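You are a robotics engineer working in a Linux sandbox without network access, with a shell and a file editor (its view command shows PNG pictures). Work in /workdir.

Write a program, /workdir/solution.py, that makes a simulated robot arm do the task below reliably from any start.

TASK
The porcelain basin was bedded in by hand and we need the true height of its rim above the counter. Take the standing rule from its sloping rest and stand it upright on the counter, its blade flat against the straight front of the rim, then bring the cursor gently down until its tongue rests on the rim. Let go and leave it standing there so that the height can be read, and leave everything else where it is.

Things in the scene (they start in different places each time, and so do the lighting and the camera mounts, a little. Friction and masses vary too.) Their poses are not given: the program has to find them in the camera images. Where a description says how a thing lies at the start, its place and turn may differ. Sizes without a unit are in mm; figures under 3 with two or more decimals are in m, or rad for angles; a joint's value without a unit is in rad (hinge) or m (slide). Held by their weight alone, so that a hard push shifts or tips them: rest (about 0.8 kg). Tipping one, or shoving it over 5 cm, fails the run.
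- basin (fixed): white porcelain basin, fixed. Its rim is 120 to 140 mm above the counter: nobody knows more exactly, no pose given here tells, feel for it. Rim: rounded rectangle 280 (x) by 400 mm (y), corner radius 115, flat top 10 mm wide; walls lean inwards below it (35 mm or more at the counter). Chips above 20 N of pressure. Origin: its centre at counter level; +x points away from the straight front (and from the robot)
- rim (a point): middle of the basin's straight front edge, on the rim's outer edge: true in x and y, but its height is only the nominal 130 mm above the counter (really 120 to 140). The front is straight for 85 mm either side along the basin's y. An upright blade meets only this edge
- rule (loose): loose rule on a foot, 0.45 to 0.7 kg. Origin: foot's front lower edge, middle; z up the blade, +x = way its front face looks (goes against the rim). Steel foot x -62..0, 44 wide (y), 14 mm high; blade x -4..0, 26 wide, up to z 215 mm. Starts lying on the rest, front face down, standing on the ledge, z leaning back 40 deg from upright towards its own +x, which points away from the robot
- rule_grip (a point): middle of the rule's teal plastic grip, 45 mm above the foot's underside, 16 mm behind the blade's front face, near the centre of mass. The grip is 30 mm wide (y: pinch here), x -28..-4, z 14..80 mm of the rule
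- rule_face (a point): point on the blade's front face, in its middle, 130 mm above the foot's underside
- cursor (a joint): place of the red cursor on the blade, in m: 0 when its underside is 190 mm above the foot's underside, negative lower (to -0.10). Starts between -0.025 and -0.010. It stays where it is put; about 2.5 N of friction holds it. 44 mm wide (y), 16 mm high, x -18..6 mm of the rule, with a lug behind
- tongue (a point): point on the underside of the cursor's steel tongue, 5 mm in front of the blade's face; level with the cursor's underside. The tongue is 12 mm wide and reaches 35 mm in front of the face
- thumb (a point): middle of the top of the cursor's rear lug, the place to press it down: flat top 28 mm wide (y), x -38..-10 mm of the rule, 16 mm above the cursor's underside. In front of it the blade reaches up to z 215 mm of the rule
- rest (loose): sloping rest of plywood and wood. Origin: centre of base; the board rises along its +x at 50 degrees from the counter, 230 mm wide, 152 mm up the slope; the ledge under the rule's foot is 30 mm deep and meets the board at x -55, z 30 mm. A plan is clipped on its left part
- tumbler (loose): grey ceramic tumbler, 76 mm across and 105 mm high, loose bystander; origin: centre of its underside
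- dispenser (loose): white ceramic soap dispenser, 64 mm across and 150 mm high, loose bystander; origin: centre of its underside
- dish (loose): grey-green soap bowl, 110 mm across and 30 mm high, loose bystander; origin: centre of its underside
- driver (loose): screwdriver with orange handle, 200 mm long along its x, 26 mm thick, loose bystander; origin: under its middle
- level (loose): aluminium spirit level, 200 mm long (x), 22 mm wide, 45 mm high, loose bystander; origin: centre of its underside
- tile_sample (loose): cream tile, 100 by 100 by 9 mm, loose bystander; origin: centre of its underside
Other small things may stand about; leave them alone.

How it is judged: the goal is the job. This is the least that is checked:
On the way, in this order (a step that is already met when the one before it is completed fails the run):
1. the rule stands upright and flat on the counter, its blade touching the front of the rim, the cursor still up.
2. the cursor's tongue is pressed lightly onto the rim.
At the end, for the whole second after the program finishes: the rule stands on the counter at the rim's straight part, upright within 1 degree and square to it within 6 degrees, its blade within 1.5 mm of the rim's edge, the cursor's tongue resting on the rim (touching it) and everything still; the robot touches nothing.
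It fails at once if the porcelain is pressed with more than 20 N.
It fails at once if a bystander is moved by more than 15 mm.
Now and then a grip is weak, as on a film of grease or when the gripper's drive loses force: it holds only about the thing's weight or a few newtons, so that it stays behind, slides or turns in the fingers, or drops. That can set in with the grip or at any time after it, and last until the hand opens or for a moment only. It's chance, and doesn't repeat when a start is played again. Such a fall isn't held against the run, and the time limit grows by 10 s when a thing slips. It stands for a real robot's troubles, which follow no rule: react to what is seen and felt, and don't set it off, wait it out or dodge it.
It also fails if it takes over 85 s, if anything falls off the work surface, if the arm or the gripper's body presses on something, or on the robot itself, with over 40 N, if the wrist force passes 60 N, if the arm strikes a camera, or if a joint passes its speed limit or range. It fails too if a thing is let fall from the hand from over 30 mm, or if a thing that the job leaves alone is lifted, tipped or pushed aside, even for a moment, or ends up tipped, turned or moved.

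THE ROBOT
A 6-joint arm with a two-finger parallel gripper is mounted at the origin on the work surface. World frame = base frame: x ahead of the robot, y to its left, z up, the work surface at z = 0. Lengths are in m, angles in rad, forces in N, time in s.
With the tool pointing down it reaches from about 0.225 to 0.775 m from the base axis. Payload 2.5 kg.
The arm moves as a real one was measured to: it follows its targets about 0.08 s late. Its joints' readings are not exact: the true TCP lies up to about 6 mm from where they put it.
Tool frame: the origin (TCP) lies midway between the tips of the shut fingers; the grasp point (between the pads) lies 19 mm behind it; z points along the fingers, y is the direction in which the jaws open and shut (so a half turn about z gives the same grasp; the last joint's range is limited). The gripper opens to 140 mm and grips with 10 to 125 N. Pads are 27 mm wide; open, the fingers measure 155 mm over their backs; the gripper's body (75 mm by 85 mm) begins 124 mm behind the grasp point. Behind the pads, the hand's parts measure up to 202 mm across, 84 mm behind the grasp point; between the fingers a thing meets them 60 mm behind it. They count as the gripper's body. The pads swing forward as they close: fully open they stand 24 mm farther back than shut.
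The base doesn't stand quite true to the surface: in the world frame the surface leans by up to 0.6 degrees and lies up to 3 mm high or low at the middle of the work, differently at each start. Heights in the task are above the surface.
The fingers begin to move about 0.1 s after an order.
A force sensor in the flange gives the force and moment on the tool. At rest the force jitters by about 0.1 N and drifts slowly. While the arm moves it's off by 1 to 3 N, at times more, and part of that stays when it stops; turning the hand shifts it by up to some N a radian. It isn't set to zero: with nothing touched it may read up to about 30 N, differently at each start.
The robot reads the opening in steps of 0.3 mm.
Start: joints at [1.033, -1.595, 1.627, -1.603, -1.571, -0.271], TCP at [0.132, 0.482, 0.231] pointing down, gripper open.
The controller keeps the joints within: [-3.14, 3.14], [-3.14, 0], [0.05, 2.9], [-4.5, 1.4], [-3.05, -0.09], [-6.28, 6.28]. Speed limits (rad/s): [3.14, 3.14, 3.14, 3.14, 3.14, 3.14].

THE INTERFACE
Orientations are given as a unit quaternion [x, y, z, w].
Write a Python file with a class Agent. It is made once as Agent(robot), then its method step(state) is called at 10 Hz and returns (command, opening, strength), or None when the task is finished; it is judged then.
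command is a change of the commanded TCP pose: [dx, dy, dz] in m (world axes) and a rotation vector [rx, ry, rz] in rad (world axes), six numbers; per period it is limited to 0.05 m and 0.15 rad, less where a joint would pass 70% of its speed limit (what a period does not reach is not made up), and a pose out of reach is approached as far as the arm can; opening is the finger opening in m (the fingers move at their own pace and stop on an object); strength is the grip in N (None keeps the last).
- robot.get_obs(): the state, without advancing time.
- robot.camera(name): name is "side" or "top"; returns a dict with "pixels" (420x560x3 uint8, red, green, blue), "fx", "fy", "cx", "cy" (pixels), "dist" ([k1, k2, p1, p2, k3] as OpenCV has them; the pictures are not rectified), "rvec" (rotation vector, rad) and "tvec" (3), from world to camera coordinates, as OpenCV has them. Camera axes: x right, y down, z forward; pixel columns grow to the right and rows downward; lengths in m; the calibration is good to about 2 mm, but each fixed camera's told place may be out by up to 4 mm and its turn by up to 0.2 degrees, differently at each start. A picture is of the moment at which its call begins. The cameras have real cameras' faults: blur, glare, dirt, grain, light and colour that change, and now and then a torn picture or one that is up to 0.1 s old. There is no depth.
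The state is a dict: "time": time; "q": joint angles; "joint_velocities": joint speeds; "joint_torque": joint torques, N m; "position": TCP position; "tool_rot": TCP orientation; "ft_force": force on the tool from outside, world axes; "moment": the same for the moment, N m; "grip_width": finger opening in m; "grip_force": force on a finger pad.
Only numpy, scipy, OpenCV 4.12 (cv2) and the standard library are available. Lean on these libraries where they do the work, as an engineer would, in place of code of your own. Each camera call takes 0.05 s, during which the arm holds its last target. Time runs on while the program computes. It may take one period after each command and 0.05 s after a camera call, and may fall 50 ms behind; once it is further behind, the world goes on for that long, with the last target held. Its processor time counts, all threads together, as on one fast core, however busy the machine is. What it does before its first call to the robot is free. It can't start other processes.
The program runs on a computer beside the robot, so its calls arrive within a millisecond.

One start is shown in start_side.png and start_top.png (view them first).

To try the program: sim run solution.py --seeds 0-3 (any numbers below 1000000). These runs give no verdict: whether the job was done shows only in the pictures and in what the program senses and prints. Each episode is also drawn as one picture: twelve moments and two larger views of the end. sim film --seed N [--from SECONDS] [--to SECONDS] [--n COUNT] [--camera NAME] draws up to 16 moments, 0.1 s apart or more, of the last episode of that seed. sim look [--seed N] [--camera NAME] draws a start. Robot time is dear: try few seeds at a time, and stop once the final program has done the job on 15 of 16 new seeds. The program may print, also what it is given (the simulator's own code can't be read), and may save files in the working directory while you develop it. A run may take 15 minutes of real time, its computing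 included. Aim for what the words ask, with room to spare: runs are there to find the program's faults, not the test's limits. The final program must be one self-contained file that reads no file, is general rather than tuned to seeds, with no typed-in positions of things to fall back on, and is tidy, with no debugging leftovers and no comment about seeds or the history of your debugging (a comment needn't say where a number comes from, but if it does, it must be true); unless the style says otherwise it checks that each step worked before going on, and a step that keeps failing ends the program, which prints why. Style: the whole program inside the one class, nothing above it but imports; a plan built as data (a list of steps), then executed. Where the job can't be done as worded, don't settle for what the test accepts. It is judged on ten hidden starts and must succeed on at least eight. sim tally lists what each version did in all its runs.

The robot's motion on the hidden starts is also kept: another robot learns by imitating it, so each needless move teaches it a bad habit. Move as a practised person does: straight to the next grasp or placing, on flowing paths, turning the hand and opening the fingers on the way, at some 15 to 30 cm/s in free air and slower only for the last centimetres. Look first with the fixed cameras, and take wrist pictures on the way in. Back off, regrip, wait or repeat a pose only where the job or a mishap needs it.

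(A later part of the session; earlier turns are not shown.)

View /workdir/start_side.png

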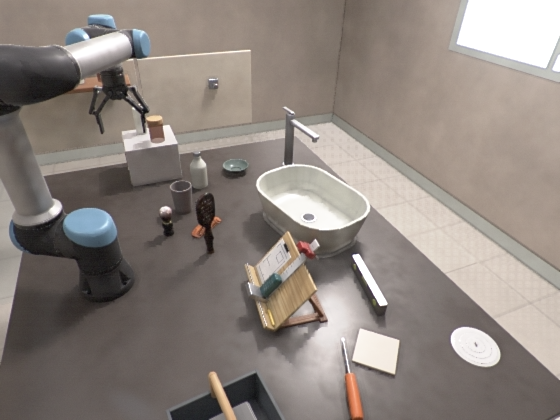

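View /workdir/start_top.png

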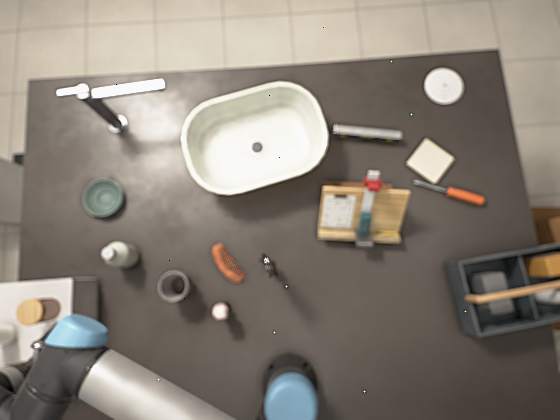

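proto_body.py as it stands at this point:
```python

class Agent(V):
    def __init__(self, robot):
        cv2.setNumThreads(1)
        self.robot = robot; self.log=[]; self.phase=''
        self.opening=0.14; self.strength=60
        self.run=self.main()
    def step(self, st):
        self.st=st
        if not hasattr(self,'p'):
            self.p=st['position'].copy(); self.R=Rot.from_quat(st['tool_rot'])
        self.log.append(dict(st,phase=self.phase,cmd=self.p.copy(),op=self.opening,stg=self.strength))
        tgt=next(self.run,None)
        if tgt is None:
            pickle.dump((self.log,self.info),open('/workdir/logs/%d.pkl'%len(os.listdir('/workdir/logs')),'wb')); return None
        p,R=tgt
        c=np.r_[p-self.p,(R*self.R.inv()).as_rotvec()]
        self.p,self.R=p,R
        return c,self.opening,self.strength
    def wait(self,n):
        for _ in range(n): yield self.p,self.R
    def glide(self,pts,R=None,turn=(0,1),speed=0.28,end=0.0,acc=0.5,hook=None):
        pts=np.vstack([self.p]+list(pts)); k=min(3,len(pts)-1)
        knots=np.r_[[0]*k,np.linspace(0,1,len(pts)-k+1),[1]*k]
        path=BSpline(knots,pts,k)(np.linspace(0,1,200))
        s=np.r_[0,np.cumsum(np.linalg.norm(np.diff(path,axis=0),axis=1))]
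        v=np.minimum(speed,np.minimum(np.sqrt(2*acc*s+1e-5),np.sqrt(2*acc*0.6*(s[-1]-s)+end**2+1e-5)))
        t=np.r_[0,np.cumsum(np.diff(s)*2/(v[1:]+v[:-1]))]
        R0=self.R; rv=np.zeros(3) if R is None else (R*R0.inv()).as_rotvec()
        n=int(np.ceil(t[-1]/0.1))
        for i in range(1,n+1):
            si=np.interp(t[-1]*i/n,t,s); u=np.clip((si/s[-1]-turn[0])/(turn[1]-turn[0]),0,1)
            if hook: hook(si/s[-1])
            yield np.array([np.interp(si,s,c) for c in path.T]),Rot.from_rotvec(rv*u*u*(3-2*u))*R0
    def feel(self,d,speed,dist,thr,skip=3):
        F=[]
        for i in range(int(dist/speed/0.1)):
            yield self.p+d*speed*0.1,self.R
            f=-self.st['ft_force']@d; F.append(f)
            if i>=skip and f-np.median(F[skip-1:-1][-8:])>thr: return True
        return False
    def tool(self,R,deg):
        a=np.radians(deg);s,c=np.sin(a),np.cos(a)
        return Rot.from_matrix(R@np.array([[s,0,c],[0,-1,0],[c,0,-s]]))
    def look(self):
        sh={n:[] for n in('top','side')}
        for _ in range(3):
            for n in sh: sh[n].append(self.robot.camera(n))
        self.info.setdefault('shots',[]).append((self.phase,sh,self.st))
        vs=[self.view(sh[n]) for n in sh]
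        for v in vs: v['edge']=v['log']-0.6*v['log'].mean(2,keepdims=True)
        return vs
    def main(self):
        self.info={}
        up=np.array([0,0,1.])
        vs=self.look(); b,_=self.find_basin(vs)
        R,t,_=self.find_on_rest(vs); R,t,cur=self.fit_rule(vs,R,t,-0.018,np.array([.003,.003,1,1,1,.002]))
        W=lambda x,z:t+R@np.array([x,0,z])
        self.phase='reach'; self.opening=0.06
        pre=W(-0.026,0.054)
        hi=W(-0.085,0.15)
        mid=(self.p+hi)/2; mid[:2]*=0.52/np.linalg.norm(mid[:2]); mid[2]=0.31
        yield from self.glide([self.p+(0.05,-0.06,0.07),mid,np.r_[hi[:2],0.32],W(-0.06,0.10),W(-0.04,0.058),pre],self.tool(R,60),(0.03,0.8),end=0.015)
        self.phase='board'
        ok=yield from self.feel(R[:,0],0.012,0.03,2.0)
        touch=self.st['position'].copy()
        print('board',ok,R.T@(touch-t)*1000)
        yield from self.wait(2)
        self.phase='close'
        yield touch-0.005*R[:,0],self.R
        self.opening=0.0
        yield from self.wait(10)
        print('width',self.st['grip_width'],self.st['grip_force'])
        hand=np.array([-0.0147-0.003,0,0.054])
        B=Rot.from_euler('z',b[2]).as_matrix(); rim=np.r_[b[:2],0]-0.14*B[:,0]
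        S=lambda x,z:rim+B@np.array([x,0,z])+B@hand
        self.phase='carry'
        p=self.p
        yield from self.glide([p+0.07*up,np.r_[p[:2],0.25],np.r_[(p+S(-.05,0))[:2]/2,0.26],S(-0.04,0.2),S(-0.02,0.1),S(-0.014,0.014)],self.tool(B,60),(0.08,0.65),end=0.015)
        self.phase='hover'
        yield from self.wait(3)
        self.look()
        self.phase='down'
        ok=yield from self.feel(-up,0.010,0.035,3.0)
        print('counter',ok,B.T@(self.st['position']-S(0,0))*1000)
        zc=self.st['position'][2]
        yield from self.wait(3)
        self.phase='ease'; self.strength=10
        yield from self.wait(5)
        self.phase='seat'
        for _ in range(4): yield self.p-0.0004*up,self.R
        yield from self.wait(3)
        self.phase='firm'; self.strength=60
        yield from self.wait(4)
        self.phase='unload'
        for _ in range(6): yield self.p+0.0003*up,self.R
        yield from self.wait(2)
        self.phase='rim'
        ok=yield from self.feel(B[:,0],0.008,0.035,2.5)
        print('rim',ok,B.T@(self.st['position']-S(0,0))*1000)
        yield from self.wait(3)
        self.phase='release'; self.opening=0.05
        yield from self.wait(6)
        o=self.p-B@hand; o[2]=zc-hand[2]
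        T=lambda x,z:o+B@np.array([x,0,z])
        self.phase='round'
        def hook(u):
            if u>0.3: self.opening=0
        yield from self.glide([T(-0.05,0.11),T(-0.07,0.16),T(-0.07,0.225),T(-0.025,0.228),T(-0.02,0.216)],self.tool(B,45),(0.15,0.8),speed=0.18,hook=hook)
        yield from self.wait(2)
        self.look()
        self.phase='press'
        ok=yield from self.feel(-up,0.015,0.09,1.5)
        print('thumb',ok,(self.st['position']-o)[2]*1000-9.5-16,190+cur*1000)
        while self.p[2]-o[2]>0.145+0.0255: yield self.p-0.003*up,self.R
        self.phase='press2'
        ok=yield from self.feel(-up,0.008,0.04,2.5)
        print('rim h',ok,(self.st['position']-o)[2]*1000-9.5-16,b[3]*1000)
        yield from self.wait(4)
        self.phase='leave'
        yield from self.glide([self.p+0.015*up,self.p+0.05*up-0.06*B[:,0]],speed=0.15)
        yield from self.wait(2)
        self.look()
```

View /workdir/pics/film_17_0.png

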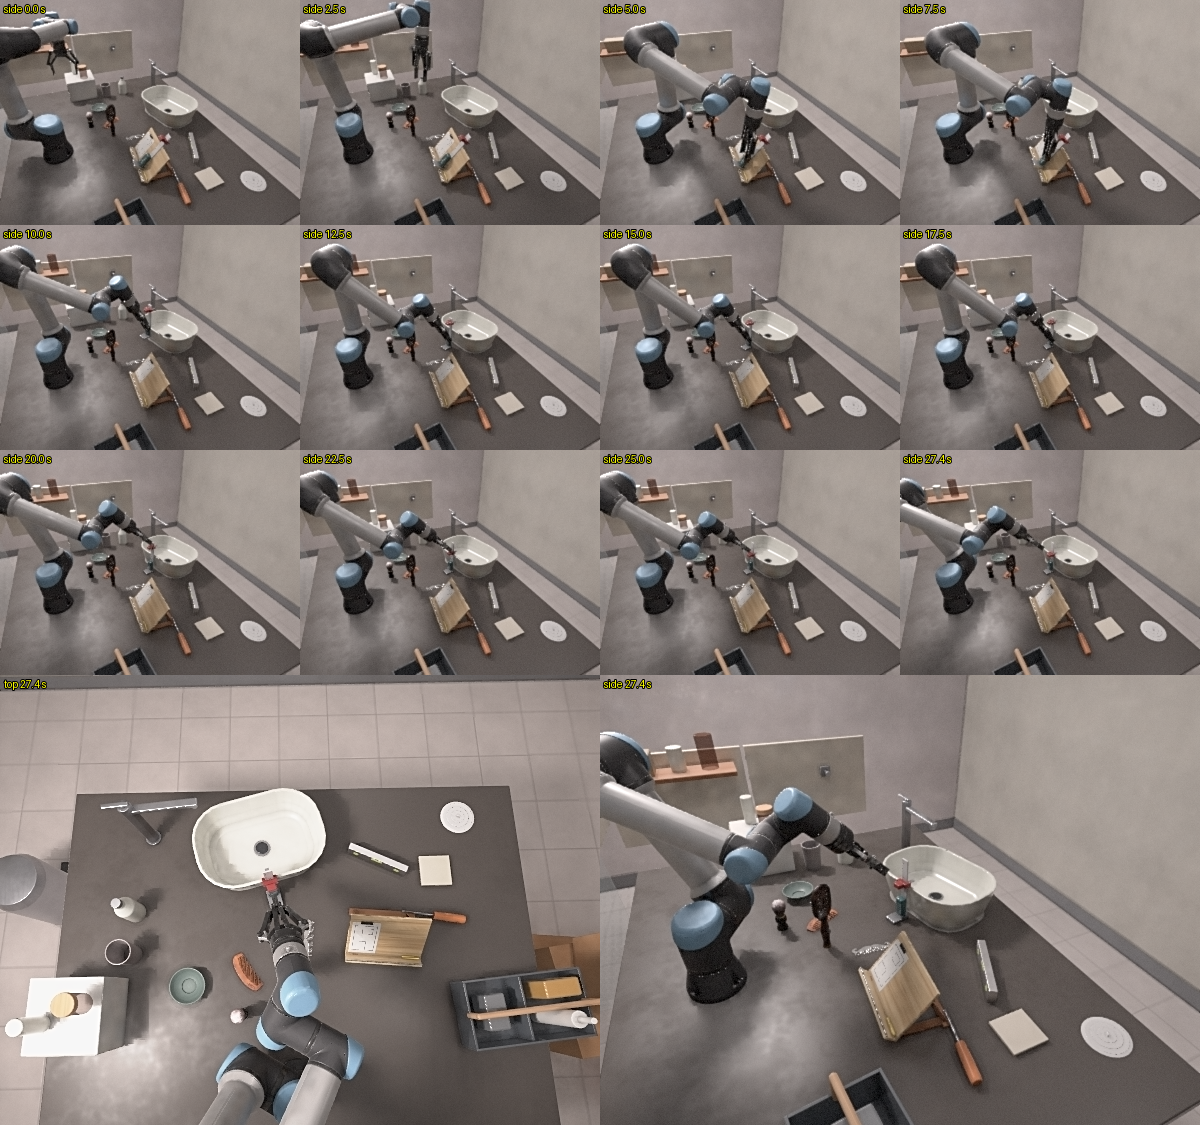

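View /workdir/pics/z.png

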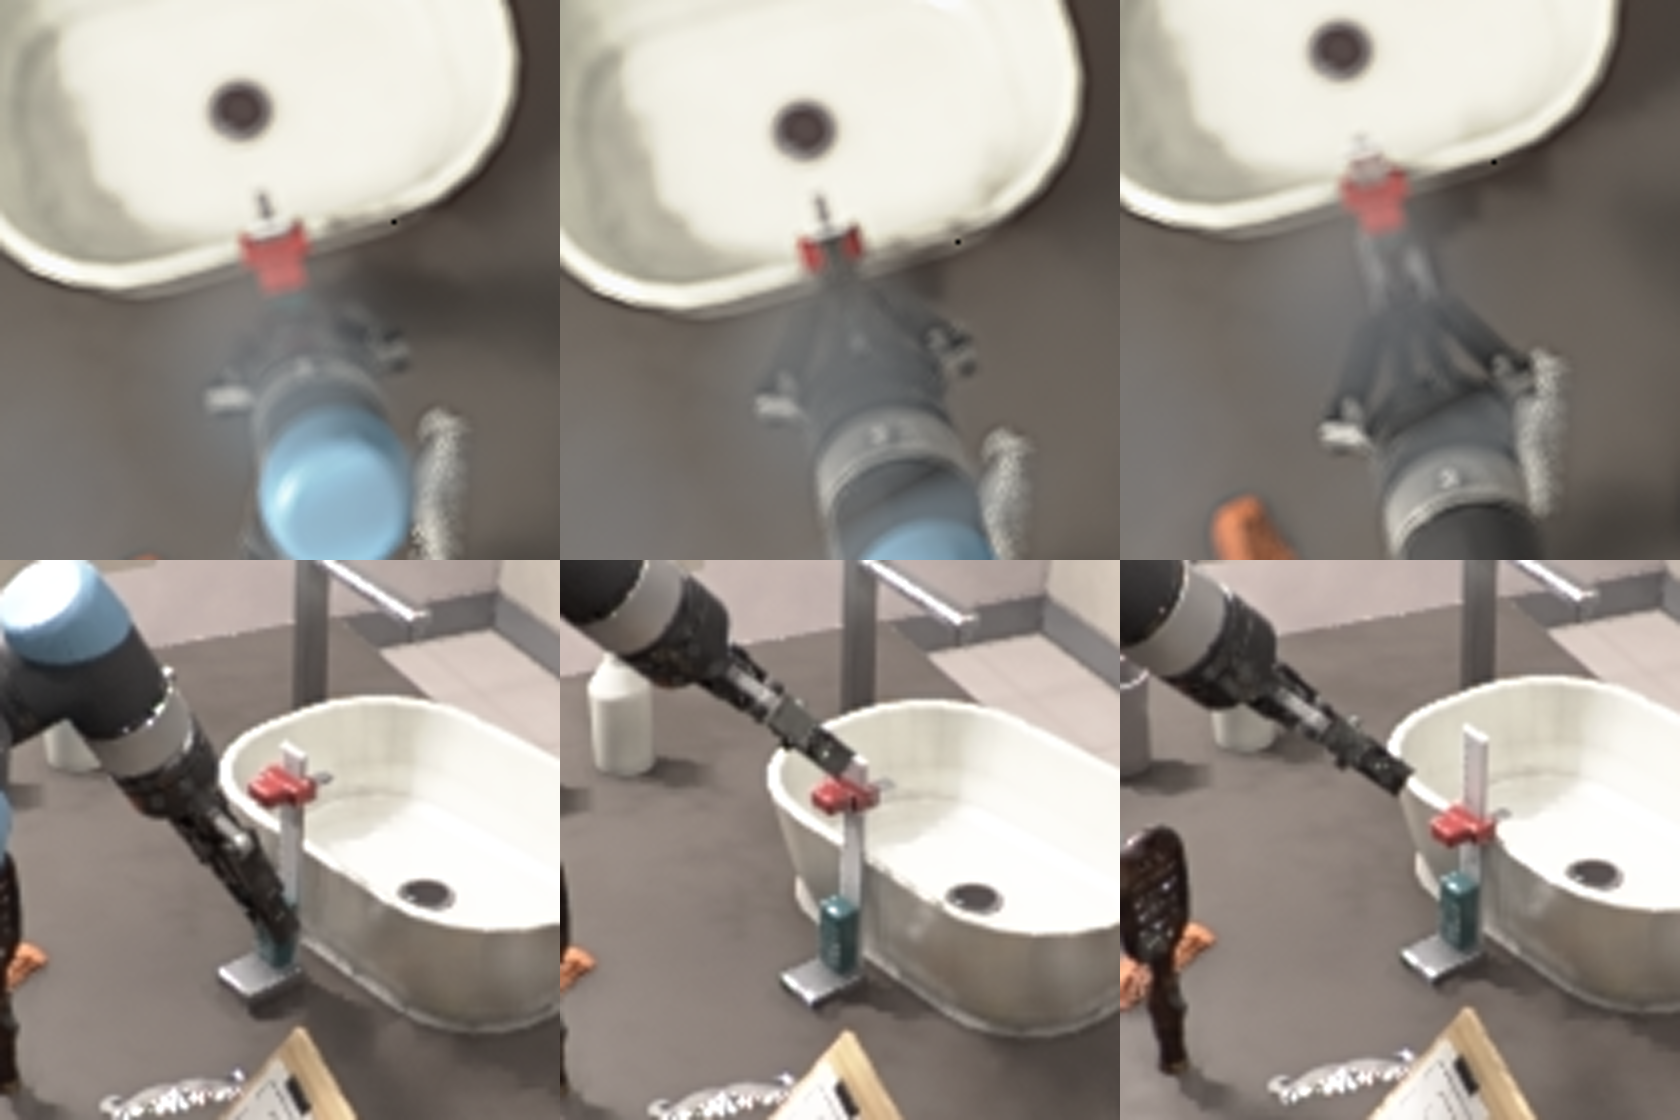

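```bash
cd /workdir; cat > solution.py <<'E'
import itertools

import cv2
import numpy as np
from scipy.interpolate import BSpline
from scipy.optimize import least_squares
from scipy.spatial.transform import Rotation as Rot


class Agent:
    """Stands the rule against the basin's rim and presses its cursor down onto the rim.

    Poses are 4x4 matrices. Each step of the plan is a generator that yields one target
    pose per period and returns None if it worked, or else the reason why it did not.
    """

    PERIOD = 0.1
    TRIES = 3
    UP = np.array([0.0, 0.0, 1.0])

    # The basin and the rest.
    RIM_HALF = (0.140, 0.200)
    RIM_RADIUS = 0.115
    RIM_LOW, RIM_NOMINAL, RIM_HIGH = 0.120, 0.130, 0.140
    LEAN = np.radians(40)
    LEDGE_Z = 0.030

    # The rule in its own frame, as boxes (x0, x1, half width, z0, z1).
    BOXES = np.array([(-0.062, 0.000, 0.022, 0.000, 0.014),     # foot
                      (-0.004, 0.000, 0.013, 0.014, 0.215),     # blade
                      (-0.028, -0.004, 0.015, 0.014, 0.080),    # grip
                      (-0.018, 0.006, 0.022, 0.190, 0.206),     # cursor
                      (-0.038, -0.018, 0.014, 0.190, 0.206)])   # lug
    SLIDING = np.array([False, False, False, True, True])
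    GRIP = np.array([-0.016, 0.0, 0.047])
    CURSOR_Z, CURSOR_HEIGHT, CURSOR_START = 0.190, 0.016, -0.018

    # The hand on the rule: TCP (x, z) in the rule's frame, fingers' pitch below its x axis.
    # The steep pitch keeps the wrist high over the counter and the hand's body off the lug.
    GRASP_X, GRASP_Z, GRASP_PITCH = -0.015, 0.052, np.radians(60)
    THUMB_X, THUMB_PITCH = -0.021, np.radians(45)
    PAD_HALF = 0.0135
    SENSOR_LEVER = 0.3
    WIDE, LOOSE = 0.060, 0.034
    FIRM, LIGHT = 70.0, 20.0
    STANDOFF = 0.012

    def __init__(self, robot):
        cv2.setNumThreads(1)
        self.robot = robot
        self.state = self.target = None
        self.opening, self.strength = 0.14, self.FIRM
        self.front = self.rim_z = None      # frame on the counter under the rim's front; its height
        self.rule = self.cursor = None      # the rule's pose and its cursor's place
        self.hold = None                    # the TCP's pose in the rule's frame
        self.unloaded = None                # vertical force reading with an empty hand
        # (name, action, step to go on from after a failure)
        self.plan = [
            ("survey", self.survey, "survey"),
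            ("reach", self.reach, "refind"),
            ("grip", self.grip, "refind"),
            ("carry", self.carry, "refind"),
            ("set down", self.set_down, "refind"),
            ("settle", self.settle, "refind"),
            ("slide to rim", self.slide_to_rim, "refind"),
            ("go to thumb", self.go_to_thumb, "refind"),
            ("press cursor", self.press_cursor, "go to thumb"),
            ("withdraw", self.withdraw, "refind"),
        ]
        self.running = self.execute()

    def step(self, state):
        self.state = state
        if self.target is None:
            self.target = self.tcp()
        pose = next(self.running, None)
        if pose is None:
            return None
        turn = Rot.from_matrix(pose[:3, :3] @ self.target[:3, :3].T).as_rotvec()
        command = np.r_[pose[:3, 3] - self.target[:3, 3], turn]
        self.target = pose
        return command, self.opening, self.strength

    def execute(self):
        for name, action, _ in self.plan:
            self.phase = name
            fault = yield from action()
            if fault:
                print(f"{name}: {fault}")
                yield from self.wait(10)
                self.look()
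                return

    # ------------------------------------------------------------------ steps

    def survey(self):
        views = self.look()
        basin = self.find_basin(views)
        rule = self.find_on_rest(views)
        if basin is None or rule is None:
            yield self.target
            return "the basin or the rule is not to be seen"
        self.front = self.frame((*basin[:2], 0), yaw=basin[2]) @ self.frame((-self.RIM_HALF[0], 0, 0))
        self.rim_z = basin[3]
        self.rule, self.cursor = self.fit_rule(views, rule, self.CURSOR_START,
                                               (0.003, 0.003, 1, 1, 1, 0.002))

    def reach(self):
        """Swing round to the rule and feel for the board it lies on, which fixes the grasp's depth."""
        rule, start = self.rule, self.target[:3, 3]
        above = self.at(rule, -0.085, 0.15)
        middle = (start + above) / 2
        middle[:2] *= 0.5 / np.linalg.norm(middle[:2])
        self.opening = self.WIDE
        yield from self.glide(
            [start + 0.15 * (middle - start) + 0.07 * self.UP, (*middle[:2], 0.31), (*above[:2], 0.32),
             self.at(rule, -0.06, 0.10), self.at(rule, -0.036, self.GRASP_Z + 0.003),
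             self.at(rule, -0.021, self.GRASP_Z)],
            rule @ self.hand(0, 0, self.GRASP_PITCH), turn=(0.03, 0.8), end_speed=0.015)
        touch = yield from self.feel(rule[:3, 0], 0.009, 0.025)
        if touch is None:
            return "no board felt behind the rule"
        self.hold = self.hand(self.GRASP_X, self.GRASP_Z, self.GRASP_PITCH)
        yield self.moved_to(touch - 0.005 * rule[:3, 0])

    def grip(self):
        yield self.target
        self.unloaded = self.state["ft_force"][2]
        return (yield from self.close(self.FIRM))

    def carry(self):
        """Lift the rule over the rest, turning it upright, and lower it in front of the rim."""
        start = self.target[:3, 3]
        spot = lambda x, z: (self.front @ self.frame((x, 0, z)) @ self.hold)[:3, 3]
        yield from self.glide(
            [start + 0.07 * self.UP, (*start[:2], 0.25), (*(start + spot(-0.06, 0))[:2] / 2, 0.26),
             spot(-0.05, 0.2), spot(-0.04, 0.11), spot(-0.03, 0.05)],
            self.front @ self.hold, turn=(0.08, 0.7), end_speed=0.04)
        yield self.target
        self.look()

    def set_down(self):
        spot = lambda x, z: (self.front @ self.frame((x, 0, z)) @ self.hold)[:3, 3]
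        yield from self.glide([spot(-self.STANDOFF - 0.002, 0.028), spot(-self.STANDOFF, 0.012)],
                              self.front @ self.hold, speed=0.12, end_speed=0.015)
        touch = yield from self.feel(-self.UP, 0.012, 0.03)
        if touch is None:
            return "no counter felt under the rule"
        yield self.moved_to(touch)

    def settle(self):
        """Ease the fingers so that the foot lies truly flat, then hold the rule lightly."""
        self.opening = self.LOOSE
        yield from self.wait(3)
        return (yield from self.close(self.LIGHT))

    def slide_to_rim(self):
        touch = yield from self.feel(self.front[:3, 0], 0.005, self.STANDOFF + 0.015)
        if touch is None:
            return "no rim felt in front of the blade"
        yield from self.wait(3)
        self.rule = self.tcp() @ np.linalg.inv(self.hold)
        self.opening = 0.05
        yield from self.wait(2)

    def go_to_thumb(self):
        """Leave the grip and come round the lug onto it, shutting the fingers on the way."""
        rule = self.rule
        for pose in self.glide(
                [self.at(rule, x, z) for x, z in ((-0.05, 0.11), (-0.07, 0.16), (-0.07, 0.225),
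                                                  (-0.026, 0.23), (self.THUMB_X, 0.217))],
                rule @ self.hand(0, 0, self.THUMB_PITCH), turn=(0.15, 0.8), speed=0.2, end_speed=0.03):
            if pose[2, 3] > rule[2, 3] + 0.105:
                self.opening = 0.0
            yield pose

    def press_cursor(self):
        tip = self.CURSOR_HEIGHT + self.PAD_HALF * np.cos(self.THUMB_PITCH)
        slow_from = min(self.RIM_HIGH, self.rim_z + 0.008) + 0.007
        yield from self.glide([self.at(self.rule, self.THUMB_X, slow_from + tip)],
                              speed=0.04, start_speed=0.03, end_speed=0.008)
        touch = yield from self.feel(-self.UP, 0.005, slow_from - self.RIM_LOW + 0.01, by_moment=False)
        if touch is None:
            return "the cursor met no rim"
        yield from self.wait(3)
        print("rim felt at", touch[2] - self.rule[2, 3] - tip, self.rim_z)

    def withdraw(self):
        start = self.target[:3, 3]
        yield from self.glide([start + 0.02 * self.UP, start + 0.05 * self.UP - 0.05 * self.front[:3, 0]],
                              speed=0.15)
        self.look()

    # ------------------------------------------------------------------ motion and touch

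    def wait(self, periods):
        for _ in range(periods):
            yield self.target

    def glide(self, points, attitude=None, turn=(0.0, 1.0), speed=0.28, start_speed=0.003, end_speed=0.003):
        """Follow the spline with these control points, taking up `attitude` over the share `turn` of it."""
        points = np.vstack([self.target[:3, 3], *points])
        degree = min(3, len(points) - 1)
        knots = np.r_[[0] * degree, np.linspace(0, 1, len(points) - degree + 1), [1] * degree]
        path = BSpline(knots, points, degree)(np.linspace(0, 1, 200))
        s = np.r_[0, np.cumsum(np.linalg.norm(np.diff(path, axis=0), axis=1) + 1e-9)]
        first = self.target[:3, :3]
        rotvec = np.zeros(3) if attitude is None else Rot.from_matrix(attitude[:3, :3] @ first.T).as_rotvec()
        speed = min(speed, 0.7 * s[-1] * (turn[1] - turn[0]) / (np.linalg.norm(rotvec) + 1e-9))
        v = np.minimum(speed, np.sqrt(np.minimum(start_speed ** 2 + 1.0 * s, end_speed ** 2 + 0.6 * (s[-1] - s))))
        t = np.r_[0, np.cumsum(2 * np.diff(s) / (v[1:] + v[:-1]))]
        for done in np.interp(np.linspace(0, t[-1], int(t[-1] / self.PERIOD) + 2)[1:], t, s):
            share = np.clip((done / s[-1] - turn[0]) / (turn[1] - turn[0]), 0, 1)
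            pose = np.eye(4)
            pose[:3, :3] = Rot.from_rotvec(rotvec * share ** 2 * (3 - 2 * share)).as_matrix() @ first
            pose[:3, 3] = [np.interp(done, s, column) for column in path.T]
            yield pose

    def feel(self, direction, speed, distance, by_moment=True):
        """Creep until something resists; return the TCP's place then, or None.

        A rise in force is confirmed after stopping, as the sensor errs while the arm moves.
        The moment shows a side load on the long hand sooner than the force does.
        """
        axis = np.cross(self.SENSOR_LEVER * self.target[:3, 2], -direction)
        limits = np.array([2.2, 0.9 if by_moment else np.inf])
        load = lambda: np.array([-self.state["ft_force"] @ direction, self.state["moment"] @ axis / (axis @ axis)])
        history = []
        for _ in range(int(distance / speed / self.PERIOD)):
            yield self.moved_to(self.target[:3, 3] + direction * speed * self.PERIOD)
            history.append(load())
            if len(history) < 4:
                continue
            base = np.median(history[1:-1][-8:], axis=0)
            if np.any(history[-1] - base > limits):
                touch = self.state["position"]
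                yield self.target
                if load()[0] - base[0] > 2.0:
                    return touch
        return None

    def close(self, strength):
        self.strength = strength
        while self.opening > 0.024:
            self.opening = min(self.opening, self.state["grip_width"]) - 0.012
            yield self.target
        self.opening = 0.0
        for _ in range(6):
            yield self.target
            if self.state["grip_force"] > 0.8 * strength:
                break
        if not 0.022 < self.state["grip_width"] < 0.033:
            return "the fingers did not close on the grip"
        return None

    # ------------------------------------------------------------------ frames

    @staticmethod
    def frame(place=(0, 0, 0), yaw=0.0, pitch=0.0):
        pose = np.eye(4)
        pose[:3, :3] = Rot.from_euler("ZY", (yaw, pitch)).as_matrix()
        pose[:3, 3] = place
        return pose

    @staticmethod
    def hand(x, z, pitch):
        """The TCP's pose in the rule's frame, jaws across the rule."""
        s, c = np.sin(pitch), np.cos(pitch)
        return np.array([[s, 0, c, x], [0, -1, 0, 0], [c, 0, -s, z], [0, 0, 0, 1]])

    @staticmethod
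    def at(pose, x, z):
        return pose[:3] @ (x, 0, z, 1)

    @staticmethod
    def apply(pose, points):
        return points @ pose[:3, :3].T + pose[:3, 3]

    def tcp(self):
        pose = self.frame(self.state["position"])
        pose[:3, :3] = Rot.from_quat(self.state["tool_rot"]).as_matrix()
        return pose

    def moved_to(self, place):
        pose = self.target.copy()
        pose[:3, 3] = place
        return pose

    # ------------------------------------------------------------------ pictures

    def look(self, count=3):
        shots = [[self.robot.camera(name) for name in ("top", "side")] for _ in range(count)]
        return [self.view(series) for series in zip(*shots)]

    @staticmethod
    def view(shots):
        """One camera's calibration with grey, edge, teal and red maps of its median picture."""
        view = dict(shots[0])
        view["R"] = cv2.Rodrigues(view["rvec"])[0]
        view["eye"] = -view["R"].T @ view["tvec"]
        a, b, c = (shots[i % len(shots)]["pixels"] for i in range(3))
        image = np.maximum(np.minimum(a, b), np.minimum(np.maximum(a, b), c))
        image = cv2.GaussianBlur(image.astype(np.float32), (0, 0), 0.8)
        log = np.log(image + 12)
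        unclipped = log[::5, ::5][image[::5, ::5].min(2) < 240]
        if len(unclipped):
            log -= np.median(unclipped - unclipped.mean(1, keepdims=True), axis=0)
        r, g, b = cv2.split(log)
        view["grey"] = cv2.cvtColor(image, cv2.COLOR_RGB2GRAY)
        view["edge"] = log - 0.2 * (r + g + b)[..., None]
        view["teal"] = np.maximum(np.minimum(g - r, 1.3 * (b - r)), 0)
        view["red"] = np.maximum(r - g - 1.5 * np.abs(g - b), 0)
        return view

    @staticmethod
    def project(view, points):
        """Pixels of world points (cv2.projectPoints is too slow for whole grids)."""
        p = points @ view["R"].T + view["tvec"]
        x, y = p[..., 0] / p[..., 2], p[..., 1] / p[..., 2]
        k1, k2, p1, p2, k3 = view["dist"]
        r2 = np.minimum(x * x + y * y, 1.0)
        k = 1 + r2 * (k1 + r2 * (k2 + r2 * k3))
        return np.stack([view["fx"] * (x * k + 2 * p1 * x * y + p2 * (r2 + 2 * x * x)) + view["cx"],
                         view["fy"] * (y * k + 2 * p2 * x * y + p1 * (r2 + 2 * y * y)) + view["cy"]], -1)

    @staticmethod
    def sample(image, pixels):
        return cv2.remap(image, pixels.astype(np.float32), None, cv2.INTER_LINEAR)

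    @staticmethod
    def level_grid(xs, ys, z):
        return np.stack(np.meshgrid(xs, ys, [z], indexing="ij"), -1)[:, :, 0]

    def steps_across(self, view, channel, points, tangents, reach, shift=0.0):
        """The picture's change across a model edge, at offsets up to `reach` pixels from it."""
        pixels = self.project(view, points)
        along = self.project(view, points + 0.001 * tangents) - pixels
        normals = np.c_[-along[:, 1], along[:, 0]] / np.linalg.norm(along, axis=1, keepdims=True)
        line = (pixels + shift)[:, None] + np.arange(-reach, reach + 0.1, 0.25)[:, None] * normals[:, None]
        half = 0.7 * normals[:, None]
        return line, normals, self.sample(view[channel], line - half) - self.sample(view[channel], line + half)

    @staticmethod
    def strongest(line, steps, full):
        """The strongest step on each search line and a weight for it, zero at the line's ends."""
        k = steps.argmax(1)
        weights = np.sqrt(np.clip(steps.max(1) / full, 0, 1)) * (k > 0) * (k < steps.shape[1] - 1)
        return line[np.arange(len(k)), k], weights

    # ------------------------------------------------------------------ finding the basin

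    def rim_outline(self, x, y, yaw, z):
        """Points on the rim's outer edge, and their outward normals."""
        core = np.subtract(self.RIM_HALF, self.RIM_RADIUS)
        corners = core * [(1, 1), (-1, 1), (-1, -1), (1, -1), (1, 1)]
        centres, angles = [], []
        for i, (corner, following) in enumerate(zip(corners, corners[1:])):
            side = np.linspace(corner, following, int(np.linalg.norm(following - corner) / 0.012))[1:-1]
            centres += [np.tile(corner, (13, 1)), side]
            angles += [i + np.linspace(0, 1, 13), np.full(len(side), i + 1)]
        angles = np.concatenate(angles) * np.pi / 2
        normals = np.c_[np.cos(angles), np.sin(angles)]
        axes = self.frame(yaw=yaw)[:3, :2].T
        return (np.vstack(centres) + self.RIM_RADIUS * normals) @ axes + (x, y, z), normals @ axes

    def find_basin(self, views):
        """(x, y, yaw, rim height): a search for the rim's outline, then a fit to both pictures."""
        cell, half = 0.008, 30
        xs, ys = np.arange(0.2, 1.15, cell), np.arange(-0.7, 0.7, cell)
        slopes = 0
        for view in views:
            flat = self.sample(cv2.GaussianBlur(view["grey"], (0, 0), 1.0),
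                               self.project(view, self.level_grid(xs, ys, self.RIM_NOMINAL)))
            flat = cv2.GaussianBlur(flat, (0, 0), 0.8)
            slope = np.dstack([cv2.Sobel(flat, -1, 0, 1), cv2.Sobel(flat, -1, 1, 0)])
            size = np.linalg.norm(slope, axis=2)
            slopes = slopes + slope / (size + cv2.blur(size, (15, 15)) + 2)[..., None]
        candidates = []
        for yaw in np.radians(np.arange(-42, 43, 6)):
            points, normals = self.rim_outline(0, 0, yaw, 0)
            template = np.zeros((2 * half + 1, 2 * half + 1, 2), np.float32)
            template[tuple(np.round(points[:, :2] / cell).astype(int).T + half)] = -normals[:, :2] / len(points)
            _, score, _, (j, i) = cv2.minMaxLoc(cv2.matchTemplate(slopes, template, cv2.TM_CCORR))
            candidates.append((score, xs[i + half], ys[j + half], yaw, self.RIM_NOMINAL))
        score, *basin = max(candidates)
        if score < 0.5:
            return None
        for reach in (5.0, 3.0, 2.0):
            points, normals = self.rim_outline(*basin)
            edges = []
            for view in views:
                line, across, steps = self.steps_across(view, "grey", points, np.cross(self.UP, normals), reach)
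                edges.append((across, *self.strongest(line, steps, 25)))

            def misfit(p):
                # p[4:] is how much blur and glare swell the outline in each camera.
                points, normals = self.rim_outline(*p[:4])
                return np.concatenate(
                    [weights * np.sum((self.project(view, points + swell * normals) - pixels) * across, 1)
                     for view, swell, (across, pixels, weights) in zip(views, p[4:], edges)]
                    + [[(p[3] - self.RIM_NOMINAL) / 0.01], p[4:] / 0.001])

            basin = least_squares(misfit, [*basin, 0, 0], loss="soft_l1", f_scale=0.5,
                                  x_scale=0.01, max_nfev=6).x[:4]
        return basin

    # ------------------------------------------------------------------ finding the rule

    @staticmethod
    def blobs(view, colour):
        """The colour's map, filtered for patches about the size of the grip or the cursor."""
        return np.maximum(cv2.GaussianBlur(view[colour], (0, 0), 2.5) - cv2.blur(view[colour], (27, 27)), 0)

    def find_on_rest(self, views):
        """The rule's rough pose: where both cameras see teal and red at the heights the rest gives them."""
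        cell = 0.004
        xs, ys = np.arange(0.1, 0.8, cell), np.arange(-0.7, 0.7, cell)
        leaning = self.frame((0, 0, self.LEDGE_Z), pitch=self.LEAN)
        grip = self.apply(leaning, self.GRIP)
        cursor = self.at(leaning, self.GRIP[0], self.CURSOR_Z + self.CURSOR_START + self.CURSOR_HEIGHT / 2)
        teal, red = (sum(np.log(self.sample(self.blobs(view, colour), self.project(view, self.level_grid(xs, ys, z))) + 0.01)
                         for view in views) for colour, z in (("teal", grip[2]), ("red", cursor[2])))
        candidates = []
        for yaw in np.radians(np.arange(-70, 71, 2)):
            di, dj = (cursor[0] - grip[0]) / cell * np.array([np.cos(yaw), np.sin(yaw)])
            shifted = cv2.warpAffine(red, np.array([[1, 0, -dj], [0, 1, -di]]), red.shape[::-1], borderValue=-10)
            _, score, _, (j, i) = cv2.minMaxLoc(teal + shifted)
            candidates.append((score, xs[i], ys[j], yaw))
        score, x, y, yaw = max(candidates)
        if score < -13:
            return None
        return self.frame((x, y, 0), yaw=yaw) @ self.frame((-grip[0], 0, 0)) @ leaning

    def rule_outline(self, view, pose, cursor):
        """Points on the parts' visible outlines in the rule's frame, their tangents, and which ones slide."""
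        eye = self.apply(np.linalg.inv(pose), view["eye"])
        low, high = self.BOXES[:, [0, 2, 3]] * (1, -1, 1), self.BOXES[:, [1, 2, 4]]
        bounds = np.stack([low, high]) + np.outer(self.SLIDING * cursor, self.UP)
        facing = np.stack([eye < bounds[0], eye > bounds[1]])
        points, axes, parts = [], [], []
        for part, axis, a, b in itertools.product(range(len(low)), range(3), (0, 1), (0, 1)):
            i, j = (axis + 1) % 3, (axis + 2) % 3
            if facing[a, part, i] != facing[b, part, j]:
                first, last = bounds[:, part, axis]
                count = max(2, int((last - first) / 0.004))
                edge = np.empty((count, 3))
                edge[:, axis] = first + (last - first) * (np.arange(count) + 0.5) / count
                edge[:, i], edge[:, j] = bounds[a, part, i], bounds[b, part, j]
                points.append(edge)
                axes += [axis] * count
                parts += [part] * count
        points, parts = np.vstack(points), np.array(parts)
        crossings = np.stack([bounds[0] - 2e-4, bounds[1] + 2e-4])[:, None] - points[:, None]
        crossings /= (eye - points)[:, None]
        enters, leaves = crossings.min(0).max(2), crossings.max(0).min(2)
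        seen = ~np.any((leaves > np.maximum(enters, 0)) & (np.arange(len(low)) != parts[:, None]), axis=1)
        return points[seen], np.eye(3)[axes][seen], self.SLIDING[parts[seen]]

    def fit_rule(self, views, guess, cursor, play):
        """Fit pose and cursor to the pictures' edges; `play` is how far the guess may turn and shift (world axes)."""
        grip = self.apply(guess, self.GRIP)

        def pose_of(p):
            pose = np.eye(4)
            pose[:3, :3] = cv2.Rodrigues(p[:3])[0] @ guess[:3, :3]
            pose[:3, 3] = grip + p[3:6] - pose[:3, :3] @ self.GRIP
            return pose

        # Turn, shift, cursor, and a pixel offset per camera for its calibration error.
        start = np.r_[np.zeros(6), cursor, np.zeros(2 * len(views))]
        spread = np.r_[play, 0.01, np.ones(2 * len(views))]
        p = start
        for reach in (4.0, 3.0, 2.0, 1.5):
            pose, edges = pose_of(p), []
            for view, shift in zip(views, p[7:].reshape(-1, 2)):
                points, tangents, sliding = self.rule_outline(view, pose, p[6])
                line, across, steps = self.steps_across(view, "edge", self.apply(pose, points),
                                                        tangents @ pose[:3, :3].T, reach, shift)
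                steps = np.linalg.norm(steps, axis=2) * np.exp(-0.3 * np.linspace(-1, 1, line.shape[1]) ** 2)
                slide = np.outer(sliding, self.UP)
                edges.append((points - p[6] * slide, slide, across,
                              *self.strongest(line, steps, np.median(steps.max(1)) + 1e-3)))

            def misfit(p):
                pose = pose_of(p)
                error = np.concatenate(
                    [weights * np.sum((self.project(view, self.apply(pose, points + p[6] * slide)) + shift - pixels) * across, 1)
                     for view, shift, (points, slide, across, pixels, weights) in zip(views, p[7:].reshape(-1, 2), edges)])
                return np.r_[error / (1 + (error / 0.7) ** 2) ** 0.25, (p - start) / spread]

            p = least_squares(misfit, p, x_scale=np.minimum(spread, np.r_[[0.02] * 3, [0.002] * 4, spread[7:]]),
                              max_nfev=4).x
        return pose_of(p), p[6]
E
cat > wrap.txt <<'E'

import pickle, os
_Base = Agent
class Agent(_Base):
    def __init__(s, robot):
        super().__init__(robot); s.log=[]; s.info={'shots':[]}; s.phase=''
        s.plan=[(n,s.tag(n,a),*r) for n,a,*r in s.plan]
    def tag(s,n,a):
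        def f():
            s.phase=n
            return a()
        return f
    def look(s,count=3):
        shots = [[s.robot.camera(name) for name in ("top", "side")] for _ in range(count)]
        ser=list(zip(*shots))
        s.info['shots'].append((s.phase,dict(top=ser[0],side=ser[1]),dict(s.state,hold=s.hold,front=s.front,rule=s.rule,cursor=s.cursor,rim_z=s.rim_z)))
        return [s.view(x) for x in ser]
    def step(s,st):
        s.log.append(dict(st,phase=s.phase,cmd=st['position'] if s.target is None else s.target[:3,3].copy()))
        r=super().step(st)
        if r is None or len(s.log)%50==0:
            if not hasattr(s,'k'): s.k=int(st['q'][0]*0+abs(s.log[0]['ft_force'][0])*1e4)%100000; print('log',s.k)
            pickle.dump((s.log,s.info),open('/workdir/logs/%d.pkl'%s.k,'wb'))
        return r
E
cat > go.sh <<'E'
cat solution.py wrap.txt > dev.py; sim run dev.py --seeds $1 | grep -v drawn
E
cat > summ.py <<'E'
import pickle,sys,numpy as np,itertools
for k in sys.argv[1:]:
    log,info=pickle.load(open(f'logs/{k}.pkl','rb'));print(k,end=': ')
    for ph,g in itertools.groupby(log,lambda s:s['phase']):
        g=list(g);F=np.array([s['ft_force'] for s in g])
        if len(g)>1:
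            ref=np.median(F[-12:-5],0) if len(g)>12 else F[0]
            print('%s %.1fs dF%.0f g%.0f w%.0f|'%(ph[:7],g[-1]['time']-g[0]['time']+.1,np.linalg.norm(F[-12:]-ref,axis=1).max(),g[-1]['grip_force'],g[-1]['grip_width']*1e3),end=' ')
    print()
E
sh go.sh 1-6
```

```text
seed 1: ran (22.77 s, 0.07 s of it while the program computed)
  peaks (forces smoothed over 0.04 s; joint_speed as a share of its limit): {'wrist_N': 27.64, 'joint_speed': 0.27}
  printed:
    log 24163
    rim felt at 0.1305132255648182 0.11561507563026717
seed 2: ran (25.07 s, 0.07 s of it while the program computed)
  peaks (forces smoothed over 0.04 s; joint_speed as a share of its limit): {'wrist_N': 16.81, 'joint_speed': 0.33}
  printed:
    log 6738
    rim felt at 0.13067591564693753 0.13376315775354744
seed 3: ran (25.54 s, 0.14 s of it while the program computed)
  peaks (forces smoothed over 0.04 s; joint_speed as a share of its limit): {'wrist_N': 20.04, 'joint_speed': 0.28}
  printed:
    log 80471
    rim felt at 0.12156112992343293 0.11738846013877036
seed 4: ran (25.24 s, 0.14 s of it while the program computed)
  peaks (forces smoothed over 0.04 s; joint_speed as a share of its limit): {'wrist_N': 13.93, 'joint_speed': 0.28}
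  printed:
    log 2356
    rim felt at 0.137989445841269 0.134771153939949
seed 5: ran (27.1 s, 0.1 s of it while the program computed)
  peaks (forces smoothed over 0.04 s; joint_speed as a share of its limit): {'wrist_N': 23.0, 'joint_speed': 0.29}
  printed:
    log 37161
    rim felt at 0.12179119130496271 0.12361688406712068
seed 6: ran (23.97 s, 0.17 s of it while the program computed)
  peaks (forces smoothed over 0.04 s; joint_speed as a share of its limit): {'wrist_N': 18.44, 'joint_speed': 0.27}
  printed:
    log 86675
    rim felt at 0.14252371592873894 0.1414984643428757
6 run
```

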